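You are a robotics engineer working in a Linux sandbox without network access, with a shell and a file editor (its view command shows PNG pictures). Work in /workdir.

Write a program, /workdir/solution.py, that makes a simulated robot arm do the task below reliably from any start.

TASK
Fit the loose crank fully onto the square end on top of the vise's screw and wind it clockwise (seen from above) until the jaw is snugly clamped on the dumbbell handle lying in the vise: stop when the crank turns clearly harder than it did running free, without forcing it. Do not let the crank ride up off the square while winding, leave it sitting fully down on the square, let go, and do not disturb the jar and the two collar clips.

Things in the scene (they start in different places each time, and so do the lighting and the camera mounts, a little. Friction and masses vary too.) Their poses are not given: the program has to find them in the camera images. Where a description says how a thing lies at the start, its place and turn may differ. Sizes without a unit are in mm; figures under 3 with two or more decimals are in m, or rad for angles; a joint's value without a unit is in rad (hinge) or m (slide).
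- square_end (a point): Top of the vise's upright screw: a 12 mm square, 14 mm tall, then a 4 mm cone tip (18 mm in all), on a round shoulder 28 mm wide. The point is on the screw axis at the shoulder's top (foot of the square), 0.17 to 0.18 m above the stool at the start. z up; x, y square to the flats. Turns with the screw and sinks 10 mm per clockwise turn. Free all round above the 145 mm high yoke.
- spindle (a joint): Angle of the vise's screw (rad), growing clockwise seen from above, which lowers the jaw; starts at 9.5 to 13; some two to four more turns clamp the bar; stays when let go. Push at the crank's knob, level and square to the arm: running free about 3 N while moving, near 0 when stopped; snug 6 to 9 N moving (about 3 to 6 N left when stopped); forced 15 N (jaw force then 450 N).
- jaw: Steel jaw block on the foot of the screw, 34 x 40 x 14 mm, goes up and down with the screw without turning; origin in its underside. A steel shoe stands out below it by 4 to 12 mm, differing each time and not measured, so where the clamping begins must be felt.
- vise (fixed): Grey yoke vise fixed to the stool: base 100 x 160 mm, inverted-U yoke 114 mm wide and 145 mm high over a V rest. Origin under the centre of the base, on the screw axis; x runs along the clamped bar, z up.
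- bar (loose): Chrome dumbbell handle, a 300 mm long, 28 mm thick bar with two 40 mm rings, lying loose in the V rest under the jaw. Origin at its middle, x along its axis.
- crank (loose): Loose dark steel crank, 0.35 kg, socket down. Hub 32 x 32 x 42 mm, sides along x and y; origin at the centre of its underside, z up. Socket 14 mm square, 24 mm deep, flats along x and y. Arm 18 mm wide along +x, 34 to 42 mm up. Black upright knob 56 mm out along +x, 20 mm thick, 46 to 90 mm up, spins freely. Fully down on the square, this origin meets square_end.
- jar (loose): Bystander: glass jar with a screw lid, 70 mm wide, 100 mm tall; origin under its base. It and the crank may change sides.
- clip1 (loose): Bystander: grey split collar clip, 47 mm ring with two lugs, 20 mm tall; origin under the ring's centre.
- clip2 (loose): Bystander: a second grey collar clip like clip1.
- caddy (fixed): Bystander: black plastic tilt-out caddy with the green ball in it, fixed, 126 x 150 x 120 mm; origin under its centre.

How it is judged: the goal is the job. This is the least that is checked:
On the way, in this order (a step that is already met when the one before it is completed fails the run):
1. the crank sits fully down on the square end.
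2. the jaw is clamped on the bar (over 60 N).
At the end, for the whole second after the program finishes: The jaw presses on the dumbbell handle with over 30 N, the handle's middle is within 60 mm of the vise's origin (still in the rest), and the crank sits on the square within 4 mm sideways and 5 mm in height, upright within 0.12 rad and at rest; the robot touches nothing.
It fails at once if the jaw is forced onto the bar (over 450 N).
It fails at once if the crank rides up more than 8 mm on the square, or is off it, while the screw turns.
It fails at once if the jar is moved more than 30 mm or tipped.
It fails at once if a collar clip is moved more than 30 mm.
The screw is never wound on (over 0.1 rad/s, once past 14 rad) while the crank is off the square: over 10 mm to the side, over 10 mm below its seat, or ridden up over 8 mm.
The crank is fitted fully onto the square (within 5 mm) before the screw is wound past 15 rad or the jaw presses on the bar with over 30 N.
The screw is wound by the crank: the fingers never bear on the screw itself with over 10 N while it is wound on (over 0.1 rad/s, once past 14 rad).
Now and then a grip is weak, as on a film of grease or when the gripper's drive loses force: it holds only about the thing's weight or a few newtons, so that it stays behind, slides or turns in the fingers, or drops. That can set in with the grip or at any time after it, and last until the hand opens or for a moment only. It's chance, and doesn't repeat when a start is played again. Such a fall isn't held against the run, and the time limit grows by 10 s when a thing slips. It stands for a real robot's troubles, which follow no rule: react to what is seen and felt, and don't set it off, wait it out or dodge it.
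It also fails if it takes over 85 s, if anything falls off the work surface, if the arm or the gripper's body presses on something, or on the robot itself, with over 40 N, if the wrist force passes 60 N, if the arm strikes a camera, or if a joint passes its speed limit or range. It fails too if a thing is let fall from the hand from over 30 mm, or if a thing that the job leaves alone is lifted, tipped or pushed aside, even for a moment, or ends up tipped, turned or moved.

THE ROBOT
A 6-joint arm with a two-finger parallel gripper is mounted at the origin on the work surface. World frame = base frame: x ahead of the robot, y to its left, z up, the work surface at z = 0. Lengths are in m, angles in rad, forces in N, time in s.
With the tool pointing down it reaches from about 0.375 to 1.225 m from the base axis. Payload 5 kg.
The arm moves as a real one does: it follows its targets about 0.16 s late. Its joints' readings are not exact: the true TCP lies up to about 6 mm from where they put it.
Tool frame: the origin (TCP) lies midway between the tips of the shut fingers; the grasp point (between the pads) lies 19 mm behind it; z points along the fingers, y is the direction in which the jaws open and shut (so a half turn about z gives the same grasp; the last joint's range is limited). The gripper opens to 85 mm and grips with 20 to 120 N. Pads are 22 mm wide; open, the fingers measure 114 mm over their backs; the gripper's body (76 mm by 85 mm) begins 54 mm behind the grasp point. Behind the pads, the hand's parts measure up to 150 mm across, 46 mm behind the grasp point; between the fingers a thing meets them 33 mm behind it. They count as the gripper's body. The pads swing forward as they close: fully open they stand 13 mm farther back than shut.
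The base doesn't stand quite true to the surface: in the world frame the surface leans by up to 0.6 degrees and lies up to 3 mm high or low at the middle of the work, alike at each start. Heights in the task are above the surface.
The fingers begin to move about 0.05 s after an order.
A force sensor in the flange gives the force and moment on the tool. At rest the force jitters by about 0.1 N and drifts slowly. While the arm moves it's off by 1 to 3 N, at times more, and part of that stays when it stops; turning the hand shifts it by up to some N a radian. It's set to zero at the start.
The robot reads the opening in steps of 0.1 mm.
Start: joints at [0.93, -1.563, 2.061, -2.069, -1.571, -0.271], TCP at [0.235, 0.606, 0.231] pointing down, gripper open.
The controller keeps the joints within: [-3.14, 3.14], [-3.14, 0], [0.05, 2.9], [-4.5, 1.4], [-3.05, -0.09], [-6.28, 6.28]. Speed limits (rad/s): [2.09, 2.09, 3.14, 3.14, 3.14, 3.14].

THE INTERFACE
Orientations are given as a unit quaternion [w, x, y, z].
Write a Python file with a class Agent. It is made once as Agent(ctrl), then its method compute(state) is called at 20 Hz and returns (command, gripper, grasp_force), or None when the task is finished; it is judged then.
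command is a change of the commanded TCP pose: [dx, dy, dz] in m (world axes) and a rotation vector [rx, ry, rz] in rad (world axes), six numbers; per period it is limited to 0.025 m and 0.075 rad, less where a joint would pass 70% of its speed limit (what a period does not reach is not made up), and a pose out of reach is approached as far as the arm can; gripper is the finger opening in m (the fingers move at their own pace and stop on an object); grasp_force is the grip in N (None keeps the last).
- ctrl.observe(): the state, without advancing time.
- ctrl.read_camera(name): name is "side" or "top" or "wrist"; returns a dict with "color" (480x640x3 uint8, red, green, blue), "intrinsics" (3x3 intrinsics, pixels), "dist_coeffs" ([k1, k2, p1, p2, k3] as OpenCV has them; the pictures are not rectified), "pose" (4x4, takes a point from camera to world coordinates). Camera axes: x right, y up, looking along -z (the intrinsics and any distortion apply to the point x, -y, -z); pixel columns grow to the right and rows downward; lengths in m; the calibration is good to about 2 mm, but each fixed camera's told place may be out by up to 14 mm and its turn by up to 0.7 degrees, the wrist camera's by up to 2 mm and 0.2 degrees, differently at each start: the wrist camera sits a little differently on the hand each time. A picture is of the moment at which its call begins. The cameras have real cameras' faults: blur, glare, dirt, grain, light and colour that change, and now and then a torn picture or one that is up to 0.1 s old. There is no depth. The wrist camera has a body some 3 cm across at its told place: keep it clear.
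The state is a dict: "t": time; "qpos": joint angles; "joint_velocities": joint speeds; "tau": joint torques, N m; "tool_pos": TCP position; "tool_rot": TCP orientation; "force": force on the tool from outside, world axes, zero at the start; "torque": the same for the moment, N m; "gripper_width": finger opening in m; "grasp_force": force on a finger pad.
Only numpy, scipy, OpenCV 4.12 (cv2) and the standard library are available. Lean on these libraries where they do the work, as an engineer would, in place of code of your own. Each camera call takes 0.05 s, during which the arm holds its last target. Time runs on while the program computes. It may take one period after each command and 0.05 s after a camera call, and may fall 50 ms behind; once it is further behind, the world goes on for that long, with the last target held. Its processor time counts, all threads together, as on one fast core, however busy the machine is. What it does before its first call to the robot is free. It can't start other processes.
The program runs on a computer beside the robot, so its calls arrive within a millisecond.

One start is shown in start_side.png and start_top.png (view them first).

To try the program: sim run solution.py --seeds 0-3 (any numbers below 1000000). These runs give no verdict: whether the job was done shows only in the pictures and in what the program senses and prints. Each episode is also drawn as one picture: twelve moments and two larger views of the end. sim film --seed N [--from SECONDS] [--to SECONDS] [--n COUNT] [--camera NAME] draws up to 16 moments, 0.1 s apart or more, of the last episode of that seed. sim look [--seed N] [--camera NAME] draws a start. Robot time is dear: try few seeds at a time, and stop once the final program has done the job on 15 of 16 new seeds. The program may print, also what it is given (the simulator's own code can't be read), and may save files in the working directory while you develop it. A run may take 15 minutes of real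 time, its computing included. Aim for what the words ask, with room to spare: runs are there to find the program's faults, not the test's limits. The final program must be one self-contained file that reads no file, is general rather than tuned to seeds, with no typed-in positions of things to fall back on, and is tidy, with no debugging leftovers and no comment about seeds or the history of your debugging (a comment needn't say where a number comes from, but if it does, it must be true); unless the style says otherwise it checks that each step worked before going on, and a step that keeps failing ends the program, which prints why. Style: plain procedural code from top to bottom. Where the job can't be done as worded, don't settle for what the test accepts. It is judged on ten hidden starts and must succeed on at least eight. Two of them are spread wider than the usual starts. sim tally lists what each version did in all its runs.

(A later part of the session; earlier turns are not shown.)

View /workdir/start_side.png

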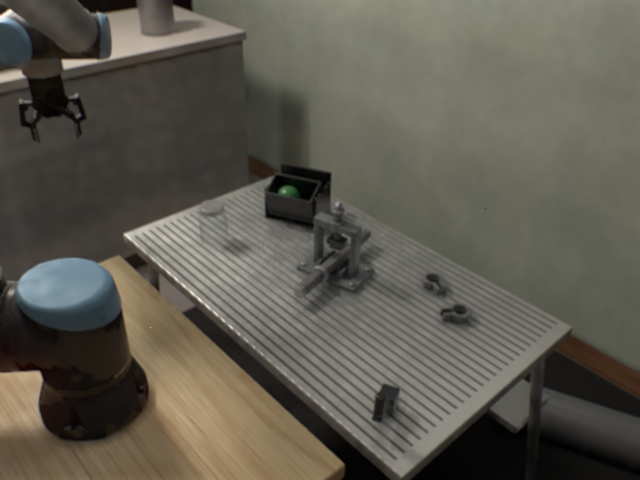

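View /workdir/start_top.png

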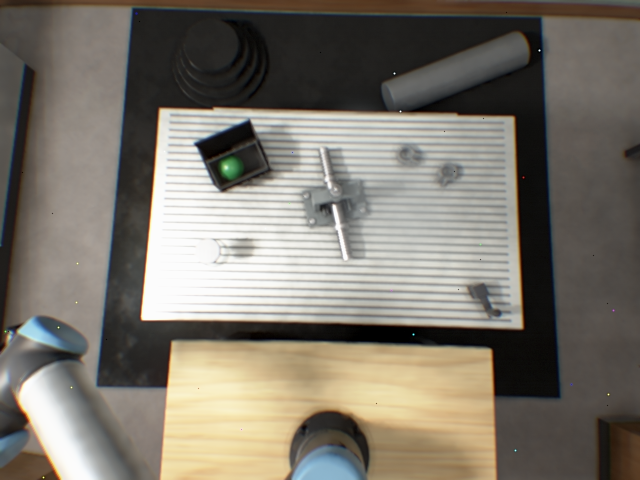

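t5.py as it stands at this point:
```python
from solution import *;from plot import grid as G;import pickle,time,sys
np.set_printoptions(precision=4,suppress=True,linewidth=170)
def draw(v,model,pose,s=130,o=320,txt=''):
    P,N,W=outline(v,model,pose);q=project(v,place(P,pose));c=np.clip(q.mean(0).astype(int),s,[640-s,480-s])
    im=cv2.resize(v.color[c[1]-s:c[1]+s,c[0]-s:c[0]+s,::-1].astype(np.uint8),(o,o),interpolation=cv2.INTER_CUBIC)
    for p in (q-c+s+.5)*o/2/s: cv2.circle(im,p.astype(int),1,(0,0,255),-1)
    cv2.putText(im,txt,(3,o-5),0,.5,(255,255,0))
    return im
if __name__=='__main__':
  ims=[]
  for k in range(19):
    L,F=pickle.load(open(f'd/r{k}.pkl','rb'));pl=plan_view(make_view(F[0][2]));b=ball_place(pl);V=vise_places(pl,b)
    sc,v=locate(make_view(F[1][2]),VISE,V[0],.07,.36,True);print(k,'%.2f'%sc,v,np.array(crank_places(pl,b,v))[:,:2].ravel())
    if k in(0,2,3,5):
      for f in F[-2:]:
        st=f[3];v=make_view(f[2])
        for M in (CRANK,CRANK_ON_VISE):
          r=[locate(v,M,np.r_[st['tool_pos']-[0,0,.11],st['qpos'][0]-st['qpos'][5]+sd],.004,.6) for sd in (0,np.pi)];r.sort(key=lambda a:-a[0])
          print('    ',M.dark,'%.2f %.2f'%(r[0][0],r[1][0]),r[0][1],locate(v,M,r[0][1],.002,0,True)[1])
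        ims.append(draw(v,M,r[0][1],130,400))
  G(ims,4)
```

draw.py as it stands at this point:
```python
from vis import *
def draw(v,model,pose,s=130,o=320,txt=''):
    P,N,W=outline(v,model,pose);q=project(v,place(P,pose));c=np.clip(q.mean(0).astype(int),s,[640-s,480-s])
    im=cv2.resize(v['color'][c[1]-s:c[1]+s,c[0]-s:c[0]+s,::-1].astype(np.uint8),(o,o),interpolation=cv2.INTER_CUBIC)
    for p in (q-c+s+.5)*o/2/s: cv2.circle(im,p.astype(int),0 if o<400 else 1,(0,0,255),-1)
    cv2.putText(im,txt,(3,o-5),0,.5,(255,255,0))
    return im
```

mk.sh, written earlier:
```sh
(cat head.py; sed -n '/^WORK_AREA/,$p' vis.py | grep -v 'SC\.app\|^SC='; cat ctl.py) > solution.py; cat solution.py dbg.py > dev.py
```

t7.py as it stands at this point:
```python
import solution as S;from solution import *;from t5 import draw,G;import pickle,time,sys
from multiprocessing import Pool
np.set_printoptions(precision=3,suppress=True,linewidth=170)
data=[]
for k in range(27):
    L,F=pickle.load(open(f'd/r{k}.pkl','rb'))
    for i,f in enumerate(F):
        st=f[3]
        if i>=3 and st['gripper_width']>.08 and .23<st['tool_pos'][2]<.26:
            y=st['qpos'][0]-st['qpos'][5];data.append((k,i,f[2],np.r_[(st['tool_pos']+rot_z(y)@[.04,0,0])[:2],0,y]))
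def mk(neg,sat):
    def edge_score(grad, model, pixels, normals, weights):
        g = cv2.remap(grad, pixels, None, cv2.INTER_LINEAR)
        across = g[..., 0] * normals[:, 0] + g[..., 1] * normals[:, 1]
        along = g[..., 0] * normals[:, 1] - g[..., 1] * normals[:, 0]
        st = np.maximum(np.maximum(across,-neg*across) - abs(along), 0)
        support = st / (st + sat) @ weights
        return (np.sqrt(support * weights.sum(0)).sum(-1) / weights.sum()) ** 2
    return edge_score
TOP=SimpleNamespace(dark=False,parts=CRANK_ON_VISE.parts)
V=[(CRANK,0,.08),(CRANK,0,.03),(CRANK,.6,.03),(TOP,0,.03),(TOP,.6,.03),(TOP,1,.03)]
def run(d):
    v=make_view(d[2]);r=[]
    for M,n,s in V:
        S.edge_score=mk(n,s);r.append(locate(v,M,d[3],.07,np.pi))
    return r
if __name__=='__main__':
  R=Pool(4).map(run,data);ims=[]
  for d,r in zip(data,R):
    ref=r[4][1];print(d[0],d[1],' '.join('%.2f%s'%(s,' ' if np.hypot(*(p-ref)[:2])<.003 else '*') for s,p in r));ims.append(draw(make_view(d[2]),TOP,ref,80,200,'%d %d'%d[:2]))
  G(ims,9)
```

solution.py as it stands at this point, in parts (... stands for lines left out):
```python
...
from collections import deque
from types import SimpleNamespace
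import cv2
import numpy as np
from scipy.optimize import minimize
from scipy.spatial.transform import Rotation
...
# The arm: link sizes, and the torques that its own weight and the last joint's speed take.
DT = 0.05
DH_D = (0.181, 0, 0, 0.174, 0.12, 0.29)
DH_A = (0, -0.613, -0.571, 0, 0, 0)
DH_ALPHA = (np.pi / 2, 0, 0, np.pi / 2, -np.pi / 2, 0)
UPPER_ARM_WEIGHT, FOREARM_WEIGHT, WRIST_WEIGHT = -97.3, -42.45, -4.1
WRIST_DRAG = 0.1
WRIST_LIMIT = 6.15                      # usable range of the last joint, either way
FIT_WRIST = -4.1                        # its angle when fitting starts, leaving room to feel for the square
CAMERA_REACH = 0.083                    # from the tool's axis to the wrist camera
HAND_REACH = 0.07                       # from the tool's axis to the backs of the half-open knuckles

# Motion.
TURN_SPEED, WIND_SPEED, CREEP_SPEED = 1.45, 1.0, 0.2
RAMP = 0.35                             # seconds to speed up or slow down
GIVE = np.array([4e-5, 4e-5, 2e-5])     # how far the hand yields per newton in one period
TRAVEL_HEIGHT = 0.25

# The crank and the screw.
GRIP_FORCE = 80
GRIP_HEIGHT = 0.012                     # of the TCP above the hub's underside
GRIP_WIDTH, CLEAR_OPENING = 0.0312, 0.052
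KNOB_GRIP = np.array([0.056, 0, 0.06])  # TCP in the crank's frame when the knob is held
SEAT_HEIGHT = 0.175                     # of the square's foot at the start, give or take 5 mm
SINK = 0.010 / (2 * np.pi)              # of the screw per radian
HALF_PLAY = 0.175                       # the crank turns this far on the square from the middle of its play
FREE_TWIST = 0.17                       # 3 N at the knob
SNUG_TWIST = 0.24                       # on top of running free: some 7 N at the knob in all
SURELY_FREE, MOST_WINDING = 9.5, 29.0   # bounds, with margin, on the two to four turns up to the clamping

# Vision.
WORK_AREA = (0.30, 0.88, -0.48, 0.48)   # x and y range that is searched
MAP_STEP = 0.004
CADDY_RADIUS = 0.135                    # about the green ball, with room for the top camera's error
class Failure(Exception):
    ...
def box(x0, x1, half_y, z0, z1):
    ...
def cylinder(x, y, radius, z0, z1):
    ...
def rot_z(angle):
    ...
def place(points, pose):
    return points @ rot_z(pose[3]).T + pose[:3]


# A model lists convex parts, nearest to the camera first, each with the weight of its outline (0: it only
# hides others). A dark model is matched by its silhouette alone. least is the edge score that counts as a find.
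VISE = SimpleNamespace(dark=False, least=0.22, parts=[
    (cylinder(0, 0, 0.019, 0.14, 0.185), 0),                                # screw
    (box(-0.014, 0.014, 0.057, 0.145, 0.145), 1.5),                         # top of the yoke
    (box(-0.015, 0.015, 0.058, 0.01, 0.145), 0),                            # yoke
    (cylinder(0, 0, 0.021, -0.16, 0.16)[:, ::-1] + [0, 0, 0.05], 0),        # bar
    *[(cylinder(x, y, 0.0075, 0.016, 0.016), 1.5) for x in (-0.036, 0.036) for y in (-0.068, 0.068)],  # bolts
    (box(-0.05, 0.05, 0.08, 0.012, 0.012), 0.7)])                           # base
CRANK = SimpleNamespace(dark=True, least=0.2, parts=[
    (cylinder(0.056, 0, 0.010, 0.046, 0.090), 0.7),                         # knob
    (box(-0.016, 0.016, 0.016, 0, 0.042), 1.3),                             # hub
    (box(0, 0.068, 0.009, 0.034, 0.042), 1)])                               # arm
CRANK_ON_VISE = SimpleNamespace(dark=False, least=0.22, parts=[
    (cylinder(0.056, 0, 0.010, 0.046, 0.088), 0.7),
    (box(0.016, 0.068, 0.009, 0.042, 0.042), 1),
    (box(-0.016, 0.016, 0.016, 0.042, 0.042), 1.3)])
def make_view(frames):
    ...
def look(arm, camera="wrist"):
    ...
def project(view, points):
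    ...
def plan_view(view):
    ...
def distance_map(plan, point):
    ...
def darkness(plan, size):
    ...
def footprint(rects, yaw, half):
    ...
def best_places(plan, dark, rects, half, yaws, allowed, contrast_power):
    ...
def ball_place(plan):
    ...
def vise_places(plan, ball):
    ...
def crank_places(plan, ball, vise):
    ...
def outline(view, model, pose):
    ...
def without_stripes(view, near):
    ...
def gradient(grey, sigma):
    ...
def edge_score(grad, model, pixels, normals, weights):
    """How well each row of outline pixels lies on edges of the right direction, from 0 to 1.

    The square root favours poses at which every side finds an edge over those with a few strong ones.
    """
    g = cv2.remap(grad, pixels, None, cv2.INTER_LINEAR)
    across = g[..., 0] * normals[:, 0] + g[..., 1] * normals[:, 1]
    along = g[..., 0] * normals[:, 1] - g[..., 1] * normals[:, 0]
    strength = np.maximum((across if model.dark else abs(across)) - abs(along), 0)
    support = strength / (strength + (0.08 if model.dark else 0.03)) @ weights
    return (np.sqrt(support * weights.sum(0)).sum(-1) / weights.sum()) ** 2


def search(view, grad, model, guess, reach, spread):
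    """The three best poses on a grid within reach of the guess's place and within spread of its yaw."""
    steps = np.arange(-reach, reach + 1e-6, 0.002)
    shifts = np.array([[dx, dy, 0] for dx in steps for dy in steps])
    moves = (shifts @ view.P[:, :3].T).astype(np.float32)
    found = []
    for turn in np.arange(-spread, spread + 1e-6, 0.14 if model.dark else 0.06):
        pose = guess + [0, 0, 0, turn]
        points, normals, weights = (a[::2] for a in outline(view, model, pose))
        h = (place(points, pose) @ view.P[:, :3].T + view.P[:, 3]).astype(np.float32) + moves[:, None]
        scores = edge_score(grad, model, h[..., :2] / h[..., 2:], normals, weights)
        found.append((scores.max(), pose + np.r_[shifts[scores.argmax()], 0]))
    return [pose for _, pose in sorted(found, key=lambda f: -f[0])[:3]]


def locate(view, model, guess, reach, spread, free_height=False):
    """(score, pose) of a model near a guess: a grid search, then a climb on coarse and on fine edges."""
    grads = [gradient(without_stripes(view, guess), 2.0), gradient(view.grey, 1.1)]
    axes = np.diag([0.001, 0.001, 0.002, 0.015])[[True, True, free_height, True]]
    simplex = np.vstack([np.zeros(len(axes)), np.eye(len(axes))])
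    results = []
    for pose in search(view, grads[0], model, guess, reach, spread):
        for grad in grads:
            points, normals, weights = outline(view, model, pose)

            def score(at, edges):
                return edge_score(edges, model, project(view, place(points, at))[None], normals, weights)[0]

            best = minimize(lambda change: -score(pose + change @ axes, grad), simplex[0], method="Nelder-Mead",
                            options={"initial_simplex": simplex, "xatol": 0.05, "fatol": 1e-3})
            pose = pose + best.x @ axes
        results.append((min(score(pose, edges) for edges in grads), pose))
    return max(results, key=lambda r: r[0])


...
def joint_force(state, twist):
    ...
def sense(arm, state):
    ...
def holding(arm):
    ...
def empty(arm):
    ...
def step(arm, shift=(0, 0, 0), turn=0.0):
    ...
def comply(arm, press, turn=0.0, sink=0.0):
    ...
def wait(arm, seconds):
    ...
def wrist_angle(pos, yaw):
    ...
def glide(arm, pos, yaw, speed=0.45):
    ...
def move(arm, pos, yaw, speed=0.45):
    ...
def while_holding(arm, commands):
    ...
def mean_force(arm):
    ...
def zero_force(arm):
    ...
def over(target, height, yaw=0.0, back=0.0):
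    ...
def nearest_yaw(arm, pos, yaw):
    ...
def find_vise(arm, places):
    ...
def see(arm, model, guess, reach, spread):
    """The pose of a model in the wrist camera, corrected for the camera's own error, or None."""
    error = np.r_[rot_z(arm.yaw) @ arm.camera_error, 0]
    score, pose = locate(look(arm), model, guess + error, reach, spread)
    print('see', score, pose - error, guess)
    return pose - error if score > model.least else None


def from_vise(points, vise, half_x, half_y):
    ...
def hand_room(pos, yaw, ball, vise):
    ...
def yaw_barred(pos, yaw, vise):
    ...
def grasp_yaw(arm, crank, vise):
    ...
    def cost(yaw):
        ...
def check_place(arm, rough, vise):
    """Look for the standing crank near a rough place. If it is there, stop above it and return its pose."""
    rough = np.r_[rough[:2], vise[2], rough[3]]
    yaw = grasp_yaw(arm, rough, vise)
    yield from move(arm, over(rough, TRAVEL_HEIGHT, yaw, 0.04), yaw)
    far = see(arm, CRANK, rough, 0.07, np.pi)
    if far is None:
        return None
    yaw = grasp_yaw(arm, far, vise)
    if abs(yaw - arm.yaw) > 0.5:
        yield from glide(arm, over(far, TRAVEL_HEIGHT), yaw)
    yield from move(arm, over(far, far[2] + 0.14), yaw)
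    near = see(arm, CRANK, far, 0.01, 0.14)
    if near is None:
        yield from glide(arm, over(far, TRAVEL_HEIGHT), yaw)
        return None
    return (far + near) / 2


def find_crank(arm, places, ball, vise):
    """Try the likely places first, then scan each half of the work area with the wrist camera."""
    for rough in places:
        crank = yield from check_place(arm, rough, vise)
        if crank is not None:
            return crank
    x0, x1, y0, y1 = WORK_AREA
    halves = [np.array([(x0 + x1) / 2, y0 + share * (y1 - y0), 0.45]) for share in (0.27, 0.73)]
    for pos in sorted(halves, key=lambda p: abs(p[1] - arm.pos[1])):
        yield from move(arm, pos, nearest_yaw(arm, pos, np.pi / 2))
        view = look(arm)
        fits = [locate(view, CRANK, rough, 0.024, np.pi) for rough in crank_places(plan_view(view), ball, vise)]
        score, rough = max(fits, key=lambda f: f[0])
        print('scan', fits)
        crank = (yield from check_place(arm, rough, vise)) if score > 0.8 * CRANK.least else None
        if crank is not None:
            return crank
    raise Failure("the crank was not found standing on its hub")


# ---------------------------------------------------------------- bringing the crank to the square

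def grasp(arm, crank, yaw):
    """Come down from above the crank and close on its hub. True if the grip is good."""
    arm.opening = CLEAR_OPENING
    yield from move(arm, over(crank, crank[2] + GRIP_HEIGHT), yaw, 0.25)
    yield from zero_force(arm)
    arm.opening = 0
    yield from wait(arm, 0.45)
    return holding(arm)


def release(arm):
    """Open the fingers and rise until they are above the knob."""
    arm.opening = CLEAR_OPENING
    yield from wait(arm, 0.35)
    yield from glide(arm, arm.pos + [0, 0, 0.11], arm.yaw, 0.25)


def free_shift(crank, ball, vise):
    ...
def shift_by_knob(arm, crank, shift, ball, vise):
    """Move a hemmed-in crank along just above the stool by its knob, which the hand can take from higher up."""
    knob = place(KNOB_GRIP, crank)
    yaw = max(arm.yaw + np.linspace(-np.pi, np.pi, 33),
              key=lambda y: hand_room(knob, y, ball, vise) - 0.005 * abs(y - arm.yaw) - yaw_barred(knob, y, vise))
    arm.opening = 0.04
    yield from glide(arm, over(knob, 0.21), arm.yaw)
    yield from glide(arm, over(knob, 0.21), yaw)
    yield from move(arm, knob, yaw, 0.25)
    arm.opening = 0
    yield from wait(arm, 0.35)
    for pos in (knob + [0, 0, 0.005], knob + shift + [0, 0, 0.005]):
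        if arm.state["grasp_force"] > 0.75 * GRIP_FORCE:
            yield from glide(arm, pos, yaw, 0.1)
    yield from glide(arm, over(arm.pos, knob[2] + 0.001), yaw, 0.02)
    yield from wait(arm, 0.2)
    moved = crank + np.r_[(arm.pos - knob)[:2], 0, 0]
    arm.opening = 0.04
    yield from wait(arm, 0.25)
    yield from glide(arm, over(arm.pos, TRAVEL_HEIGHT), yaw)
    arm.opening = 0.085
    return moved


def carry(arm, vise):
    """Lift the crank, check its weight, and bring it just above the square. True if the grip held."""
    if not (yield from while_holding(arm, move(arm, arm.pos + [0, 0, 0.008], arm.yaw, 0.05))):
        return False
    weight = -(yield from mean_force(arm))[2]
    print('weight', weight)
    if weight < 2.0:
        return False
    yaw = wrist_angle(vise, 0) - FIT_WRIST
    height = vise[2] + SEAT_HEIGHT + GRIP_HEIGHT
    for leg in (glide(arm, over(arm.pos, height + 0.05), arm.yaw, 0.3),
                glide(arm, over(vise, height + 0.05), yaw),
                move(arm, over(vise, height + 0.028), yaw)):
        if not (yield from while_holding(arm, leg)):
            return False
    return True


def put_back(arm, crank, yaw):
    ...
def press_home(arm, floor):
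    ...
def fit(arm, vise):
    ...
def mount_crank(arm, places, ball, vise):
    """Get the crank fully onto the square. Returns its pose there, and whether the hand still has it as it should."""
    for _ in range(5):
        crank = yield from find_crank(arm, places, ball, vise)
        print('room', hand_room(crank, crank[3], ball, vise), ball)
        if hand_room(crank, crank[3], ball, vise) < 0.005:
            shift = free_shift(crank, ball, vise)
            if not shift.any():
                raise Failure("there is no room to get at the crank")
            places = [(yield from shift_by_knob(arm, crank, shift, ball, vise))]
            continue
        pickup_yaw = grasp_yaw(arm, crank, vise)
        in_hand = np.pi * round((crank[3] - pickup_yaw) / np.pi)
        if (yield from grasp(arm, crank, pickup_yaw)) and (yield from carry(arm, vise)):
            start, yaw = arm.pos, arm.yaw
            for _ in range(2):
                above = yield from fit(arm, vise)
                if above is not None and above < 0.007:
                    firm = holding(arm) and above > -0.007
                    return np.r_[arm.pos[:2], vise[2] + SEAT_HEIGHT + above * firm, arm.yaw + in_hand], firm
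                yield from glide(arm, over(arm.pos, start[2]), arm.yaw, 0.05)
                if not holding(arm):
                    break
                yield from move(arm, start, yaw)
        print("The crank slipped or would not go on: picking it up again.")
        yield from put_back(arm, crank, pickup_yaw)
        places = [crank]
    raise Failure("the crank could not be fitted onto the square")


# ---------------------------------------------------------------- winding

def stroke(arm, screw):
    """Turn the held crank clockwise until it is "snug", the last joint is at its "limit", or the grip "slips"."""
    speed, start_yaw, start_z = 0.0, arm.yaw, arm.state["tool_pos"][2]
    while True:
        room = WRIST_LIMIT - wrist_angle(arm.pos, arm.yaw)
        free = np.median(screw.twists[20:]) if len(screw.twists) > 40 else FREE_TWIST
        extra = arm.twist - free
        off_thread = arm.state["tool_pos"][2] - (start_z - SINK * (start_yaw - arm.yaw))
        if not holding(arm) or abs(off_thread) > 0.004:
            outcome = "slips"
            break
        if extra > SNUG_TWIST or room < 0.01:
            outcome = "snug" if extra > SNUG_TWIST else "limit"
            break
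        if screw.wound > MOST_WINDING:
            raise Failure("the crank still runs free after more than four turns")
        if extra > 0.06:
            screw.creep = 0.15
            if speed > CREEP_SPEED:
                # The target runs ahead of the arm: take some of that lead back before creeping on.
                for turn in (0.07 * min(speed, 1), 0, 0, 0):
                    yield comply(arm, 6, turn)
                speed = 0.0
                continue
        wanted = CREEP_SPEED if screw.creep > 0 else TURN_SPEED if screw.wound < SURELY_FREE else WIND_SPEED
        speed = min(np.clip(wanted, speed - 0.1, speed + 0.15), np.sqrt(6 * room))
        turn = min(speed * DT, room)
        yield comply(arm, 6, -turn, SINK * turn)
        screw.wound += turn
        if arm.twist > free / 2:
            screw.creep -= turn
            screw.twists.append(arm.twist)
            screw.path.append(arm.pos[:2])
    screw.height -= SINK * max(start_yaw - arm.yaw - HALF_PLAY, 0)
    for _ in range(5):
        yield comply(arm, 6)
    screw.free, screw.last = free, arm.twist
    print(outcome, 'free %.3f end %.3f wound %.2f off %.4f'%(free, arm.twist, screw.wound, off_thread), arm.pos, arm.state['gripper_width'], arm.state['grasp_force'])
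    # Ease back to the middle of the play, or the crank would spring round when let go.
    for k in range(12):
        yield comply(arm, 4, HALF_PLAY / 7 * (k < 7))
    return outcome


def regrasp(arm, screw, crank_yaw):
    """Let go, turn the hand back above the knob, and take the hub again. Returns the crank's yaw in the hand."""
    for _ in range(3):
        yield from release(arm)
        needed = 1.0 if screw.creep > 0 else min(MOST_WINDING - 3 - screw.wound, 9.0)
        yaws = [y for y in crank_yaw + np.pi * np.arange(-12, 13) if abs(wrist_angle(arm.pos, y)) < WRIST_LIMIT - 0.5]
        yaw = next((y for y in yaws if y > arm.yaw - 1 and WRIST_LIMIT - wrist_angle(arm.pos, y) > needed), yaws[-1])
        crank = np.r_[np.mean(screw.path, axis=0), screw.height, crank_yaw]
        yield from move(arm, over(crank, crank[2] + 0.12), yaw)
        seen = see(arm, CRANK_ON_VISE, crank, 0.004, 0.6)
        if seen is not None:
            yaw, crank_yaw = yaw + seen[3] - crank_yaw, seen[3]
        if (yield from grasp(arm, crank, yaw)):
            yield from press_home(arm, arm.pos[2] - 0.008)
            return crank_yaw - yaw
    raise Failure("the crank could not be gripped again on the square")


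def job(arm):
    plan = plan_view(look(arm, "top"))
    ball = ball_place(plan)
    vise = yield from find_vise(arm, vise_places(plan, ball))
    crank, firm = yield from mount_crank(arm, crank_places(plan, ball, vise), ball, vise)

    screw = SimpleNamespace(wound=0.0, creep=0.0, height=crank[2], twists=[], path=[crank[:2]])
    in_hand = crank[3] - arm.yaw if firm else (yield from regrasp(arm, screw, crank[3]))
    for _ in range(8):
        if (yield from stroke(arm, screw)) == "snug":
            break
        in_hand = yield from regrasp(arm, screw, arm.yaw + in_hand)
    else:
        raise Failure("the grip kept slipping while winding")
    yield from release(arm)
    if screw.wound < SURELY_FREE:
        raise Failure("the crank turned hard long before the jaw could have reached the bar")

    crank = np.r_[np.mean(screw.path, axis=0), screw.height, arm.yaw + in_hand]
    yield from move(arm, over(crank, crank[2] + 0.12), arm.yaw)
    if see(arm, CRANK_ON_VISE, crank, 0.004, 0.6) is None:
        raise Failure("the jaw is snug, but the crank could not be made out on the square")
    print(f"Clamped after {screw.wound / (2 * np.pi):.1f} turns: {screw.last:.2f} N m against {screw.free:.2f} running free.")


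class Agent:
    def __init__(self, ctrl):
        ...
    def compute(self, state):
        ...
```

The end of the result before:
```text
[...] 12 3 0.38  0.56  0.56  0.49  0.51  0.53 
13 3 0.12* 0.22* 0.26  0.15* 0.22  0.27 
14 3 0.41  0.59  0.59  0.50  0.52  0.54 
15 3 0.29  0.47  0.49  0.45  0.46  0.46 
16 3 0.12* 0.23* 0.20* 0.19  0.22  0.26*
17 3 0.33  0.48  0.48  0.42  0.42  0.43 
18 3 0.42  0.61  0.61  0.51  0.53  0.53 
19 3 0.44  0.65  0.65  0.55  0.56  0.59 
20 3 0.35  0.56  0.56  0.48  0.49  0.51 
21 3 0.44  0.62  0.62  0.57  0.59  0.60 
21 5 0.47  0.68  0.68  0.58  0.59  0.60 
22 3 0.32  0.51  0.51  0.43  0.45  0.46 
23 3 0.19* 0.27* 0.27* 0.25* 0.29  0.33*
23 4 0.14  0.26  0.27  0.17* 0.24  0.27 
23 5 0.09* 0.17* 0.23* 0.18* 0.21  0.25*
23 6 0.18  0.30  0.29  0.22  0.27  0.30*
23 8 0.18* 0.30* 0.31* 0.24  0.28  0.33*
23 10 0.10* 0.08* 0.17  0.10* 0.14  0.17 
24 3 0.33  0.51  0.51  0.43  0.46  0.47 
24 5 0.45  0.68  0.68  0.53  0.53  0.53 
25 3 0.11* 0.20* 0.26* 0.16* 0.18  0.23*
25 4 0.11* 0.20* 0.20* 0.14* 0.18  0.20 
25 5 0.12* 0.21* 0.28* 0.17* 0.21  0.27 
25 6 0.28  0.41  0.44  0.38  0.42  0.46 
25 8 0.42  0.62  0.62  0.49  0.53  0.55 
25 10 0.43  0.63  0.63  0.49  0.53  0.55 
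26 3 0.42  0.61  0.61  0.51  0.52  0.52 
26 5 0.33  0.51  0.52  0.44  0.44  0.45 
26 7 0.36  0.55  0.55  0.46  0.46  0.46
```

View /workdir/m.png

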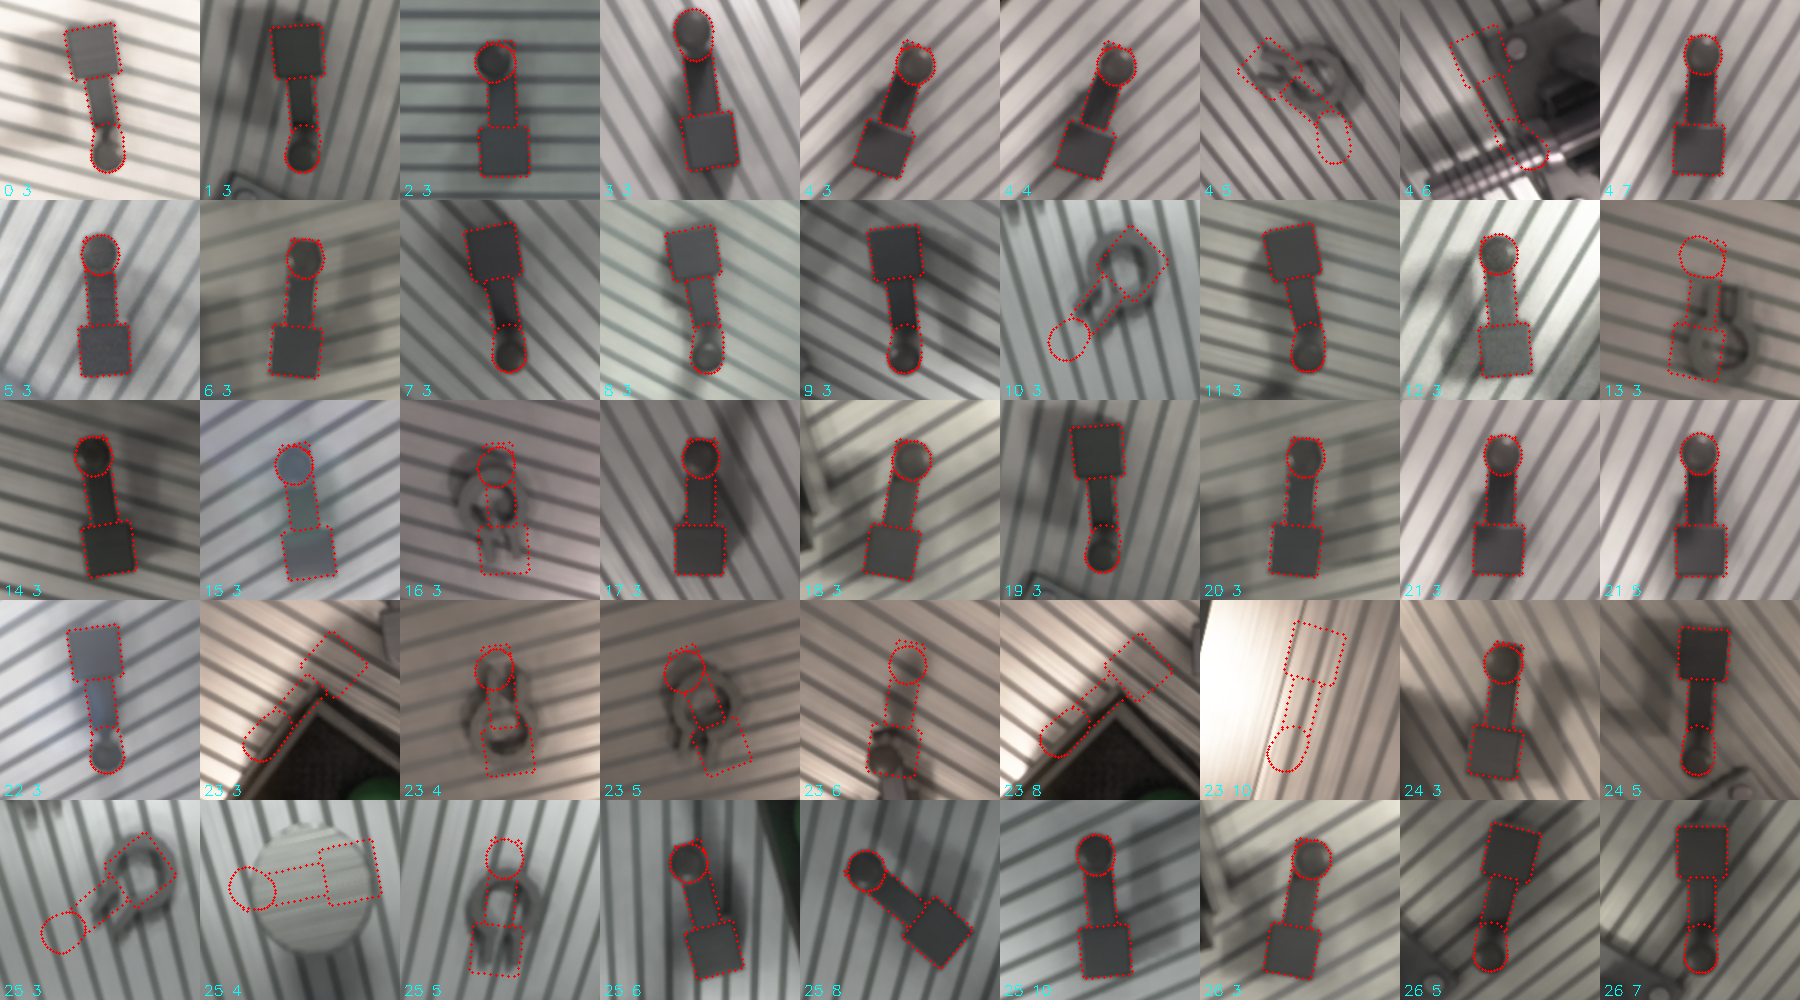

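```bash
cd /workdir; cat > t8.py <<'E'
import solution as S;from solution import *;from t5 import draw,G;import pickle
L,F=pickle.load(open('d/r23.pkl','rb'));ims=[];np.set_printoptions(precision=4,suppress=True)
for i in (3,6,7,8):
    v=make_view(F[i][2]);g=np.array([.5639,.2882,0,-2.465])
    for M in (CRANK,CRANK_ON_VISE):
        s,p=locate(v,M,g,.006,.0);P,N,W=outline(v,M,p);px=project(v,place(P,p))[None]
        print(i,s,p,[edge_score(gr,M,px,N,W)[0].round(2) for gr in (gradient(without_stripes(v,g),2),gradient(v.grey,2),gradient(v.grey,1.1))])
    ims.append(draw(v,M,p,80,480));c=project(v,place(P,p)).mean(0).astype(int)
    ims.append(cv2.cvtColor(cv2.resize(without_stripes(v,g)[max(0,c[1]-80):c[1]+80,c[0]-80:c[0]+80],(480,480)).astype(np.uint8),cv2.COLOR_GRAY2BGR))
G(ims,4)
E
OMP_NUM_THREADS=1 python3 t8.py
```

View /workdir/m.png

```text
3 0.15500061 [ 0.5624  0.2887  0.     -2.4638] [np.float32(0.15), np.float32(0.2), np.float32(0.18)]
3 0.23732542 [ 0.5604  0.2884  0.     -2.4522] [np.float32(0.24), np.float32(0.43), np.float32(0.45)]
6 0.16759166 [ 0.564   0.2883  0.     -2.4686] [np.float32(0.17), np.float32(0.25), np.float32(0.24)]
6 0.2400883 [ 0.5667  0.2868  0.     -2.4787] [np.float32(0.24), np.float32(0.35), np.float32(0.37)]
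7 0.25967357 [ 0.5638  0.2883  0.     -2.462 ] [np.float32(0.26), np.float32(0.29), np.float32(0.26)]
7 0.3565454 [ 0.5644  0.2906  0.     -2.4605] [np.float32(0.36), np.float32(0.41), np.float32(0.4)]
8 0.16337907 [ 0.5632  0.2882  0.     -2.4887] [np.float32(0.17), np.float32(0.24), np.float32(0.24)]
8 0.24236813 [ 0.5603  0.2879  0.     -2.4434] [np.float32(0.24), np.float32(0.41), np.float32(0.45)]
```

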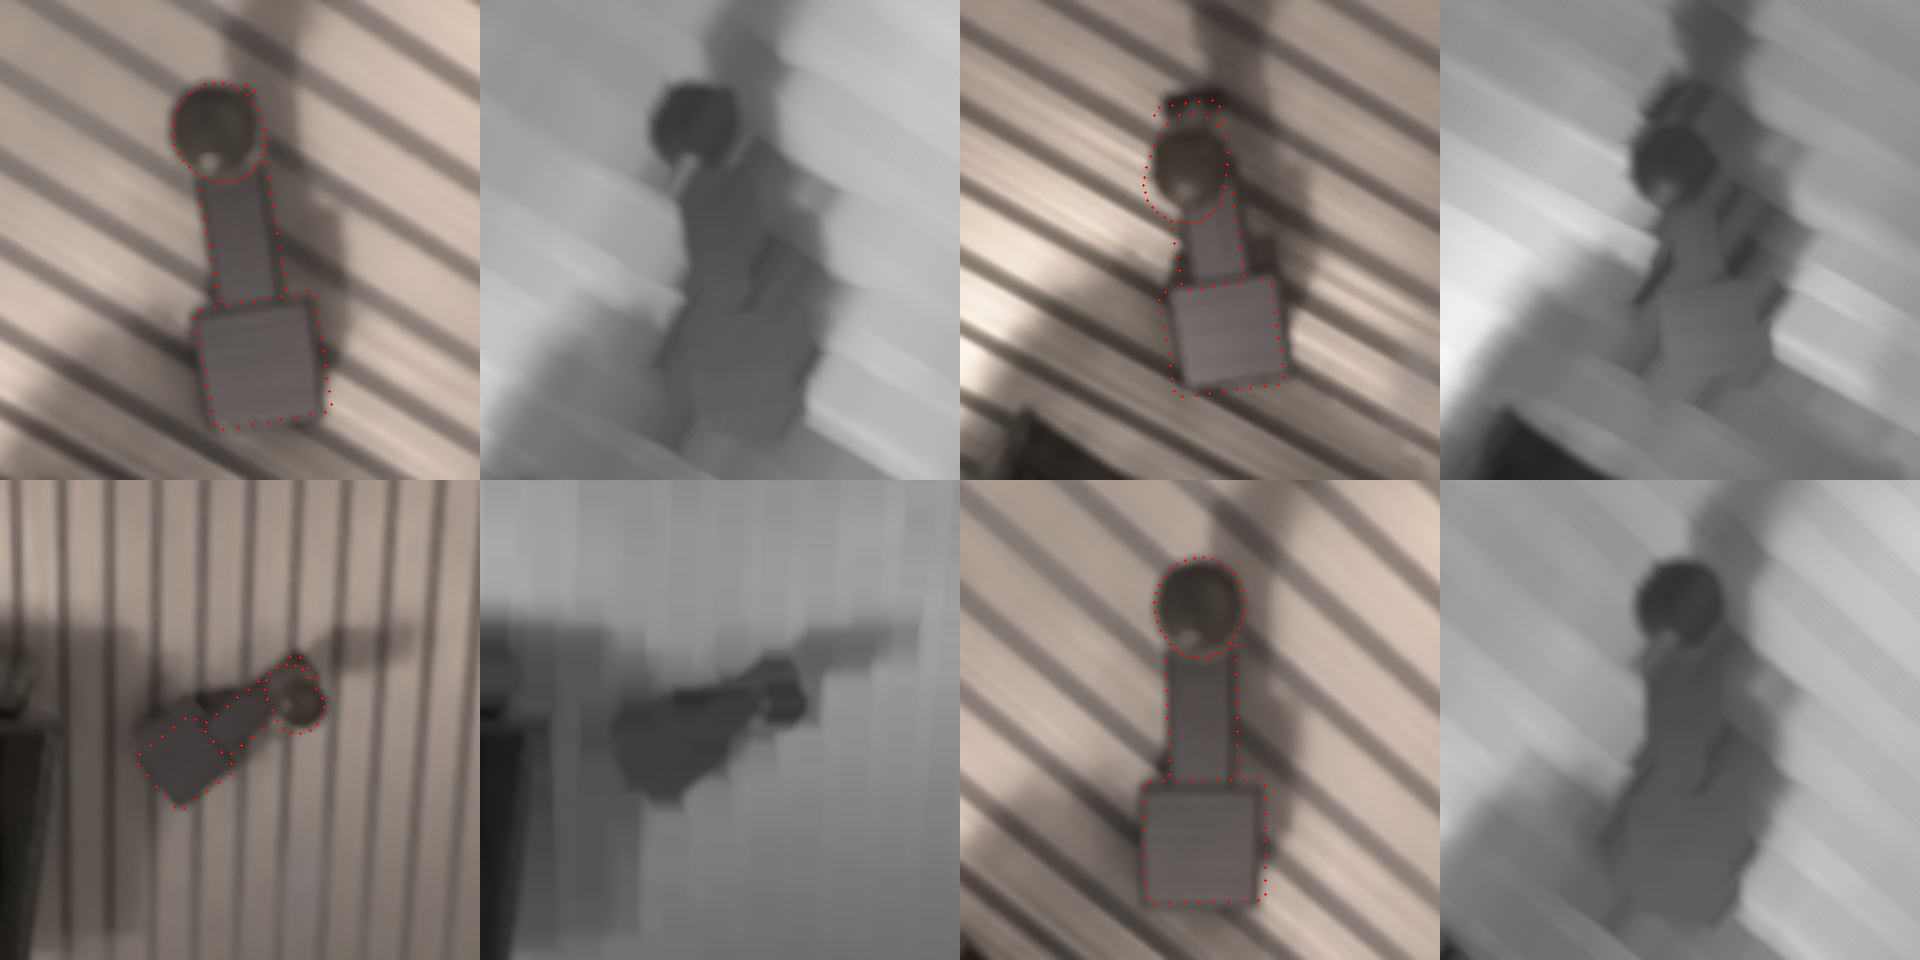

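```bash
cd /workdir; python3 - <<'E'
s=open('t7.py').read()
s=s.replace("V=[(CRANK,0,.08),(CRANK,0,.03),(CRANK,.6,.03),(TOP,0,.03),(TOP,.6,.03),(TOP,1,.03)]","V=[(CRANK,0,.03,0,2),(CRANK,0,.03,.5,2),(CRANK,0,.03,0,1.4),(CRANK,0,.015,0,1.4),(CRANK,0,.015,.5,1.4),(TOP,0,.03,0,1.4)];WS=S.without_stripes;GR=S.gradient")
s=s.replace("for M,n,s in V:\n","for M,n,s,w,sg in V:\n        S.without_stripes=lambda v,g:w*WS(v,g)+(1-w)*v.grey;S.gradient=lambda g,x:GR(g,sg if x==2 else x)\n").replace("r[4][1]","r[3][1]")
open('t7.py','w').write(s)
E
OMP_NUM_THREADS=1 python3 t7.py
```

```text
0 3 0.67  0.67  0.67  0.79  0.78  0.56 
1 3 0.65  0.65  0.65  0.77  0.77  0.55 
2 3 0.53  0.53  0.53  0.65  0.65  0.46 
3 3 0.61  0.60  0.61  0.72  0.71  0.53 
4 3 0.61  0.61  0.61  0.70  0.70  0.62 
4 4 0.62  0.60  0.60  0.70  0.70  0.62 
4 5 0.27  0.21* 0.27  0.35  0.31* 0.23*
4 6 0.17  0.19* 0.17  0.23  0.24  0.17*
4 7 0.67  0.67  0.67  0.78  0.78  0.60 
5 3 0.68  0.68  0.68  0.79  0.79  0.59 
6 3 0.56  0.56  0.56  0.68  0.68  0.48 
7 3 0.58  0.58  0.58  0.69  0.70  0.50 
8 3 0.57  0.57  0.57  0.69  0.69  0.50 
9 3 0.67  0.67  0.67  0.79  0.79  0.58 
10 3 0.22  0.24* 0.22  0.30  0.32* 0.24*
11 3 0.64  0.64  0.64  0.76  0.76  0.54 
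12 3 0.56  0.56  0.56  0.67  0.67  0.49 
13 3 0.23  0.19* 0.24  0.31  0.27* 0.19 
14 3 0.60  0.60  0.60  0.71  0.71  0.49 
15 3 0.47  0.47  0.47  0.59  0.59  0.44 
16 3 0.23  0.23  0.23  0.31  0.31  0.19*
17 3 0.56  0.55  0.56  0.66  0.65  0.49 
18 3 0.62  0.61  0.62  0.73  0.72  0.54 
19 3 0.65  0.65  0.65  0.77  0.78  0.55 
20 3 0.56  0.56  0.56  0.69  0.69  0.48 
21 3 0.67  0.66  0.67  0.78  0.78  0.60 
21 5 0.69  0.69  0.69  0.81  0.81  0.58 
22 3 0.51  0.51  0.51  0.64  0.64  0.43 
23 3 0.36* 0.33* 0.37* 0.38  0.41* 0.28 
23 4 0.26* 0.25* 0.26  0.35  0.35  0.18*
23 5 0.20* 0.20* 0.20* 0.25  0.22* 0.20*
23 6 0.25* 0.30  0.28  0.38  0.38  0.24*
23 8 0.36* 0.33* 0.39  0.48  0.48* 0.31*
23 10 0.17* 0.16* 0.18  0.25  0.22* 0.16*
24 3 0.51  0.51  0.51  0.62  0.62  0.43 
24 5 0.68  0.68  0.68  0.81  0.81  0.54 
25 3 0.23  0.25* 0.22  0.31  0.32* 0.24*
25 4 0.25  0.25  0.25  0.34  0.33  0.25*
25 5 0.27* 0.27  0.26  0.35  0.32  0.21*
25 6 0.48  0.48  0.48  0.58  0.55  0.42 
25 8 0.62  0.62  0.62  0.73  0.73  0.49 
25 10 0.63  0.63  0.63  0.74  0.74  0.49 
26 3 0.62  0.61  0.62  0.73  0.73  0.54 
26 5 0.52  0.52  0.52  0.62  0.62  0.45*
26 7 0.55  0.55  0.55  0.67  0.67  0.48
```

```bash
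cd /workdir; python3 - <<'E'
s=open('solution.py').read()
def R(a,b,n=1):
    global s
    assert s.count(a)>=1,a
    s=s.replace(a,b)
R("WRIST_LIMIT = 6.15 ","WRIST_LIMIT = 6.22 ");R("FIT_WRIST = -4.1 ","FIT_WRIST = -4.35 ");R("# its angle when fitting","# its angle when fitting")
R("-4.35                        #","-4.35                       #")
R("1.45, 1.0, 0.2","1.48, 1.2, 0.25")
R("SNUG_TWIST = 0.24                       # on top of running free: some 7 N at the knob in all","SNUG_TWIST, LEAST_SNUG = 0.24, 0.19     # on top of running free: some 7 N and 6 N at the knob in all")
R("dark=True, least=0.2,","dark=True, least=0.31,")
R("(strength + (0.08 if model.dark else 0.03))","(strength + 0.03)")
R('''    grads = [gradient(without_stripes(view, guess), 2.0), gradient(view.grey, 1.1)]
''','''    coarse = gradient(without_stripes(view, guess), 2.0) if model is VISE else gradient(view.grey, 1.4)
    grads = [coarse, gradient(view.grey, 1.1)]
''')
R("search(view, grads[0],","search(view, coarse,")
R('"""The three best poses','"""The four best poses');R("key=lambda f: -f[0])[:3]","key=lambda f: -f[0])[:4]")
R('''    """The pose of a model in the wrist camera, corrected for the camera's own error, or None."""''','''    """(score, pose) of a model in the wrist camera, corrected for the camera's own error."""''')
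R("    return pose - error if score > model.least else None","    return score, pose - error")
R('''    far = see(arm, CRANK, rough, 0.07, np.pi)
    if far is None:
''','''    far_score, far = see(arm, CRANK, rough, 0.07, np.pi)
    if far_score < 0.9 * CRANK.least:
''')
R('''    near = see(arm, CRANK, far, 0.01, 0.14)
    if near is None:
''','''    near_score, near = see(arm, CRANK, far, 0.01, 0.14)
    if far_score + near_score < 2 * CRANK.least:
''')
R('''    return (far + near) / 2
''','''    if np.linalg.norm((far - near)[:2]) < 0.004:
        return (far + near) / 2
    return far if far_score > near_score else near
''')
R('''        score, rough = max(fits, key=lambda f: f[0])
        print('scan', fits)
        crank = (yield from check_place(arm, rough, vise)) if score > 0.8 * CRANK.least else None
        if crank is not None:
            return crank
''','''        print('scan', fits)
        for score, rough in sorted(fits, key=lambda f: -f[0])[:2]:
            crank = (yield from check_place(arm, rough, vise)) if score > CRANK.least else None
            if crank is not None:
                return crank
''')
a=s.index("def grasp(arm");b=s.index("def release(")
s=s[:a]+'''def open_fingers(arm):
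    closed, arm.opening = arm.opening == 0, CLEAR_OPENING
    yield from wait(arm, 0.3 * closed)


def grasp(arm, crank, yaw):
    """Close on the hub, coming from above or from beside it, and once more if need be. True if the grip is good."""
    for _ in range(2):
        yield from open_fingers(arm)
        yield from move(arm, over(crank, crank[2] + GRIP_HEIGHT), yaw, 0.25)
        yield from zero_force(arm)
        arm.opening = 0
        yield from wait(arm, 0.4)
        if holding(arm):
            return True
        print("The grip is weak or crooked.", arm.state['gripper_width'], arm.state['grasp_force'])
    return False


'''+s[b:]
R('''    arm.opening = CLEAR_OPENING
    yield from wait(arm, 0.35)
    yield from glide(arm, arm.pos + [0, 0, 0.11], arm.yaw, 0.25)''','''    yield from open_fingers(arm)
    yield from glide(arm, arm.pos + [0, 0, 0.11], arm.yaw, 0.3)''')
R('''    arm.opening = CLEAR_OPENING
    yield from wait(arm, 0.4)
''','''    yield from open_fingers(arm)
''')
R('''    yield from glide(arm, over(knob, 0.21), arm.yaw)
    yield from glide(arm, over(knob, 0.21), yaw)
''','''    yield from glide(arm, over(knob, 0.17), yaw)
''')
R("(knob + [0, 0, 0.005], knob + shift + [0, 0, 0.005])","(knob + [0, 0, 0.012], knob + shift + [0, 0, 0.012])")
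R("yaw, 0.1)\n    yield from glide(arm, over(arm.pos, knob[2] + 0.001), yaw, 0.02)\n    yield from wait(arm, 0.2)","yaw, 0.15)\n    yield from glide(arm, over(arm.pos, knob[2] + 0.001), yaw, 0.04)\n    yield from wait(arm, 0.25)")
a=s.index("def carry(");b=s.index("    yaw = wrist_angle(vise, 0) - FIT_WRIST")
s=s[:a]+'''def pick_up(arm, crank, yaw):
    """Grasp the crank and lift it just off the stool. True if the grip is good and its weight is felt."""
    for _ in range(2):
        if not (yield from grasp(arm, crank, yaw)):
            return False
        rest = arm.pos
        if (yield from while_holding(arm, move(arm, rest + [0, 0, 0.008], yaw))):
            weight = -(yield from mean_force(arm))[2]
            print('weight', weight)
            if weight > 2.0 and holding(arm):
                return True
        print("The crank did not come up properly.", arm.state['gripper_width'], arm.state['grasp_force'])
        yield from move(arm, rest + [0, 0, 0.0005], yaw, 0.03)
    return False


def carry(arm, vise):
    """Bring the crank just above the square. True if the grip held."""
'''+s[b:]
R("if (yield from grasp(arm, crank, pickup_yaw)) and","if (yield from pick_up(arm, crank, pickup_yaw)) and")
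R("yield from move(arm, start, yaw)","yield from move(arm, start, yaw - 0.8)")
R("        if not holding(arm) or abs(off_thread) > 0.004:\n            outcome = \"slips\"\n            break\n        if extra > SNUG_TWIST or room < 0.01:\n            outcome = \"snug\" if extra > SNUG_TWIST else \"limit\"\n            break\n",
'''        if not holding(arm) or abs(off_thread) > 0.004:
            outcome = "slips"
            break
        if extra > SNUG_TWIST or room < 0.002:
            outcome = "limit"
            break
''')
R("(0.07 * min(speed, 1), 0, 0, 0)","(0.05 * speed, 0.03 * speed, 0, 0)")
R('''    screw.free, screw.last = free, arm.twist
''','''    screw.free, screw.last = free, arm.twist
    if screw.last - free > LEAST_SNUG and outcome == "limit":
        outcome = "snug"
    elif screw.last - free > 0.06:
        screw.creep = 0.15
''')
R('''        if extra > SNUG_TWIST or room < 0.002:
            outcome = "limit"
''','''        if extra > SNUG_TWIST or room < 0.002:
            outcome = "snug" if extra > SNUG_TWIST else "limit"
''')
R('''        seen = see(arm, CRANK_ON_VISE, crank, 0.004, 0.6)
        if seen is not None:''','''        score, seen = see(arm, CRANK_ON_VISE, crank, 0.004, 0.6)
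        if score > CRANK_ON_VISE.least:''')
R("crank = np.r_[np.mean(screw.path, axis=0), screw.height, crank_yaw]","crank = seated(screw, crank_yaw)")
R("crank = np.r_[np.mean(screw.path, axis=0), screw.height, arm.yaw + in_hand]","crank = seated(screw, arm.yaw + in_hand)")
R("def stroke(",'''def seated(screw, yaw):
    """The crank's pose on the square; the screw's axis is the middle of the yielding hand's path."""
    return np.r_[np.mean(screw.path, axis=0), screw.height, yaw]


def stroke(''')
R('''        if (yield from stroke(arm, screw)) == "snug":
            break
        in_hand = yield from regrasp(arm, screw, arm.yaw + in_hand)
''','''        outcome = yield from stroke(arm, screw)
        if outcome == "snug":
            break
        if outcome == "slips" and (yield from grasp(arm, seated(screw, 0), arm.yaw)):
            yield from press_home(arm, arm.pos[2] - 0.008)
        else:
            in_hand = yield from regrasp(arm, screw, arm.yaw + in_hand)
''')
R("if see(arm, CRANK_ON_VISE, crank, 0.004, 0.6) is None:","if see(arm, CRANK_ON_VISE, crank, 0.004, 0.6)[0] < CRANK_ON_VISE.least:")
open('solution.py','w').write(s)
E
sh mk.sh;  for s in 21 68 29 100; do sim run dev.py --seeds $s > o_$s.txt & done; wait; cat o_*.txt; rm o_*
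```

```text
seed 100: ran (52.88 s, 0.82 s of it while the program computed)
  peaks (forces smoothed over 0.04 s; joint_speed as a share of its limit): {'wrist_N': 14.47, 'joint_speed': 0.51}
  printed:
    vise 0.2998212 [ 0.4771  0.0142  0.001  -0.2779]
    vise 0.31229827 [ 0.4817  0.0156 -0.001  -0.2964]
    see 0.6230602 [ 0.5463  0.1791 -0.      2.7577] [ 0.536  0.156 -0.     2.618]
    see 0.6539348 [ 0.5462  0.178  -0.      2.7479] [ 0.5463  0.1791 -0.      2.7577]
    room 0.016097620249811012 [0.652 0.372 0.035]
    weight 3.03001755297498
    touch 0.01377829096843644
    home 0.00033548260424279275
    limit free 0.161 end 0.147 wound 11.18 off 0.0007 [0.4779 0.014  0.1698] 0.031069999999999997 80.11920000993996
    see 0.40243873 [ 0.478   0.0137  0.1578 -9.5217] [ 0.4778  0.0144  0.1578 -9.5296]
    snug free 0.160 end 0.418 wound 18.46 off 0.0005 [0.4776 0.0145 0.1585] 0.031069999999999997 80.06762519427866
    see 0.44371617 [  0.4783   0.0143   0.1466 -16.5058] [  0.4777   0.0144   0.1466 -16.5282]
    Clamped after 2.9 turns: 0.42 N m against 0.16 running free.
    log 28
seed 100 drawn, picture: /workdir/pics/film_37_100.png
1 run
seed 21: ran (30.24 s, 2.89 s of it while the program computed)
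  peaks (forces smoothed over 0.04 s; joint_speed as a share of its limit): {'wrist_N': 1.88, 'joint_speed': 0.5}
  printed:
    vise 0.3523755 [ 0.4977  0.0448 -0.0002 -0.2575]
    vise 0.40511853 [ 0.5002  0.0439 -0.0015 -0.2553]
    see 0.36876318 [ 0.6317  0.3705 -0.0009 -1.5141] [ 0.56    0.292  -0.0009 -2.618 ]
    see 0.2267156 [ 0.6398  0.3687 -0.0009 -1.6707] [ 0.6317  0.3705 -0.0009 -1.5141]
    see 0.2483687 [ 0.7123 -0.1862 -0.0009 -0.0864] [ 0.724  -0.176  -0.0009 -0.2618]
    see 0.23336183 [ 0.6938 -0.2645 -0.0009  1.4912] [ 0.64   -0.312  -0.0009 -0.2618]
    see 0.31100765 [ 0.5202  0.2591 -0.0009  3.5248] [ 0.496   0.252  -0.0009  0.5236]
    see 0.23797885 [ 0.5209  0.2571 -0.0009  3.4125] [ 0.5202  0.2591 -0.0009  3.5248]
    scan [(np.float32(0.39206272), array([ 0.5632,  0.2892,  0.    , -2.456 ])), (np.float32(0.31229573), array([0.3944, 0.4854, 0.    , 1.5285])), (np.float32(0.22772147), array([0.493 , 0.2541, 0.    , 0.1851])), (np.float32(0.32796052), array([0.8166, 0.4829, 0.    , 0.3211]))]
    see 0.36035225 [ 0.5222  0.2557 -0.0009 -5.0452] [ 0.5632  0.2892 -0.0009 -2.456 ]
    see 0.1809052 [ 0.5254  0.2636 -0.0009 -5.0416] [ 0.5222  0.2557 -0.0009 -5.0452]
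    see 0.20373206 [ 0.8823  0.4703 -0.0009  1.4105] [ 0.8166  0.4829 -0.0009  0.3211]
    scan [(np.float32(0.30923814), array([0.816 , 0.0419, 0.    , 1.8788])), (np.float32(0.28910083), array([ 0.7203, -0.2021,  0.    , -2.0399])), (np.float32(0.23363605), array([ 0.6818, -0.3536,  0.    ,  3.0166])), (np.float32(0.21207556), array([0.5679, 0.2631, 0.    , 3.7836]))]
    Stopped: the crank was not found standing on its hub.
    log 27
seed 21 drawn, picture: /workdir/pics/film_36_21.png
1 run
seed 29: ran (67.53 s, 1.07 s of it while the program computed)
  peaks (forces smoothed over 0.04 s; joint_speed as a share of its limit): {'wrist_N': 12.3, 'joint_speed': 0.5}
  printed:
    vise 0.38272357 [ 0.6241  0.0898  0.0009 -0.1462]
    vise 0.5043913 [ 0.6279  0.0918  0.0005 -0.1377]
    see 0.53327405 [0.5195 0.1899 0.0007 2.177 ] [0.5    0.18   0.0007 1.8326]
    see 0.5560298 [0.52   0.19   0.0007 2.1926] [0.5195 0.1899 0.0007 2.177 ]
    room -0.03091489422984396 [0.636 0.316 0.035]
    see 0.50388205 [0.4643 0.2172 0.0007 3.1603] [0.4424 0.1693 0.0007 2.1848]
    see 0.51960933 [0.4652 0.2169 0.0007 3.1799] [0.4643 0.2172 0.0007 3.1603]
    room 0.028173071573448293 [0.636 0.316 0.035]
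    The crank did not come up properly. 0.03172 20.264842899050564
    weight 3.162104162135565
    touch 0.013184818995923608
    home -0.00021201448607544027
    limit free 0.162 end 0.100 wound 11.93 off 0.0006 [0.625  0.0901 0.1688] 0.03094 80.00535453669727
    see 0.45788714 [ 0.6272  0.0897  0.1568 -6.1962] [ 0.6246  0.09    0.1568 -6.1808]
    snug free 0.160 end 0.442 wound 18.49 off 0.0004 [0.6244 0.09   0.1585] 0.03094 80.22839907556772
    see 0.45500603 [  0.6277   0.0887   0.1468 -12.441 ] [  0.6245   0.09     0.1468 -12.4852]
    Clamped after 2.9 turns: 0.44 N m against 0.16 running free.
    log 29
seed 29 drawn, picture: /workdir/pics/film_35_29.png
1 run
seed 68: ran (73.98 s, 1.08 s of it while the program computed)
  peaks (forces smoothed over 0.04 s; joint_speed as a share of its limit): {'wrist_N': 13.56, 'joint_speed': 0.5}
  printed:
    vise 0.46053705 [ 0.5564  0.0286 -0.0013  0.0614]
    vise 0.37489507 [0.5598 0.028  0.0006 0.0749]
    see 0.6165565 [ 0.5825  0.2397 -0.0004 -0.7024] [ 0.596   0.244  -0.0004 -0.5236]
    see 0.6437864 [ 0.5822  0.2391 -0.0004 -0.7027] [ 0.5825  0.2397 -0.0004 -0.7024]
    room -0.03586090362491241 [0.704 0.356 0.035]
    see 0.6458411 [ 0.5646  0.2154 -0.0004 -1.253 ] [ 0.5399  0.197  -0.0004 -0.7025]
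    see 0.5675931 [ 0.5636  0.213  -0.0004 -1.2413] [ 0.5646  0.2154 -0.0004 -1.253 ]
    room 0.005346885685482888 [0.704 0.356 0.035]
    weight 2.9749113632982396
    touch 0.014956735063311605
    home 0.0021108863425520763
    limit free 0.160 end 0.149 wound 11.04 off 0.0006 [0.5575 0.0287 0.1715] 0.031069999999999997 80.23206819081679
    see 0.38630515 [ 0.5594  0.0281  0.1595 -9.5118] [ 0.5572  0.0284  0.1595 -9.4521]
    limit free 0.159 end 0.325 wound 20.62 off 0.0004 [0.5574 0.0285 0.1564] 0.031069999999999997 80.45390188694
    see 0.54095453 [  0.5597   0.028    0.1446 -18.8545] [  0.5571   0.0285   0.1446 -18.8773]
    snug free 0.160 end 0.449 wound 21.05 off 0.0005 [0.5569 0.0286 0.1559] 0.031069999999999997 80.03386589029105
    see 0.55199784 [  0.5597   0.0279   0.1442 -19.1078] [  0.5571   0.0285   0.1442 -19.112 ]
    Clamped after 3.3 turns: 0.45 N m against 0.16 running free.
    log 30
seed 68 drawn, picture: /workdir/pics/film_34_68.png
1 run
```

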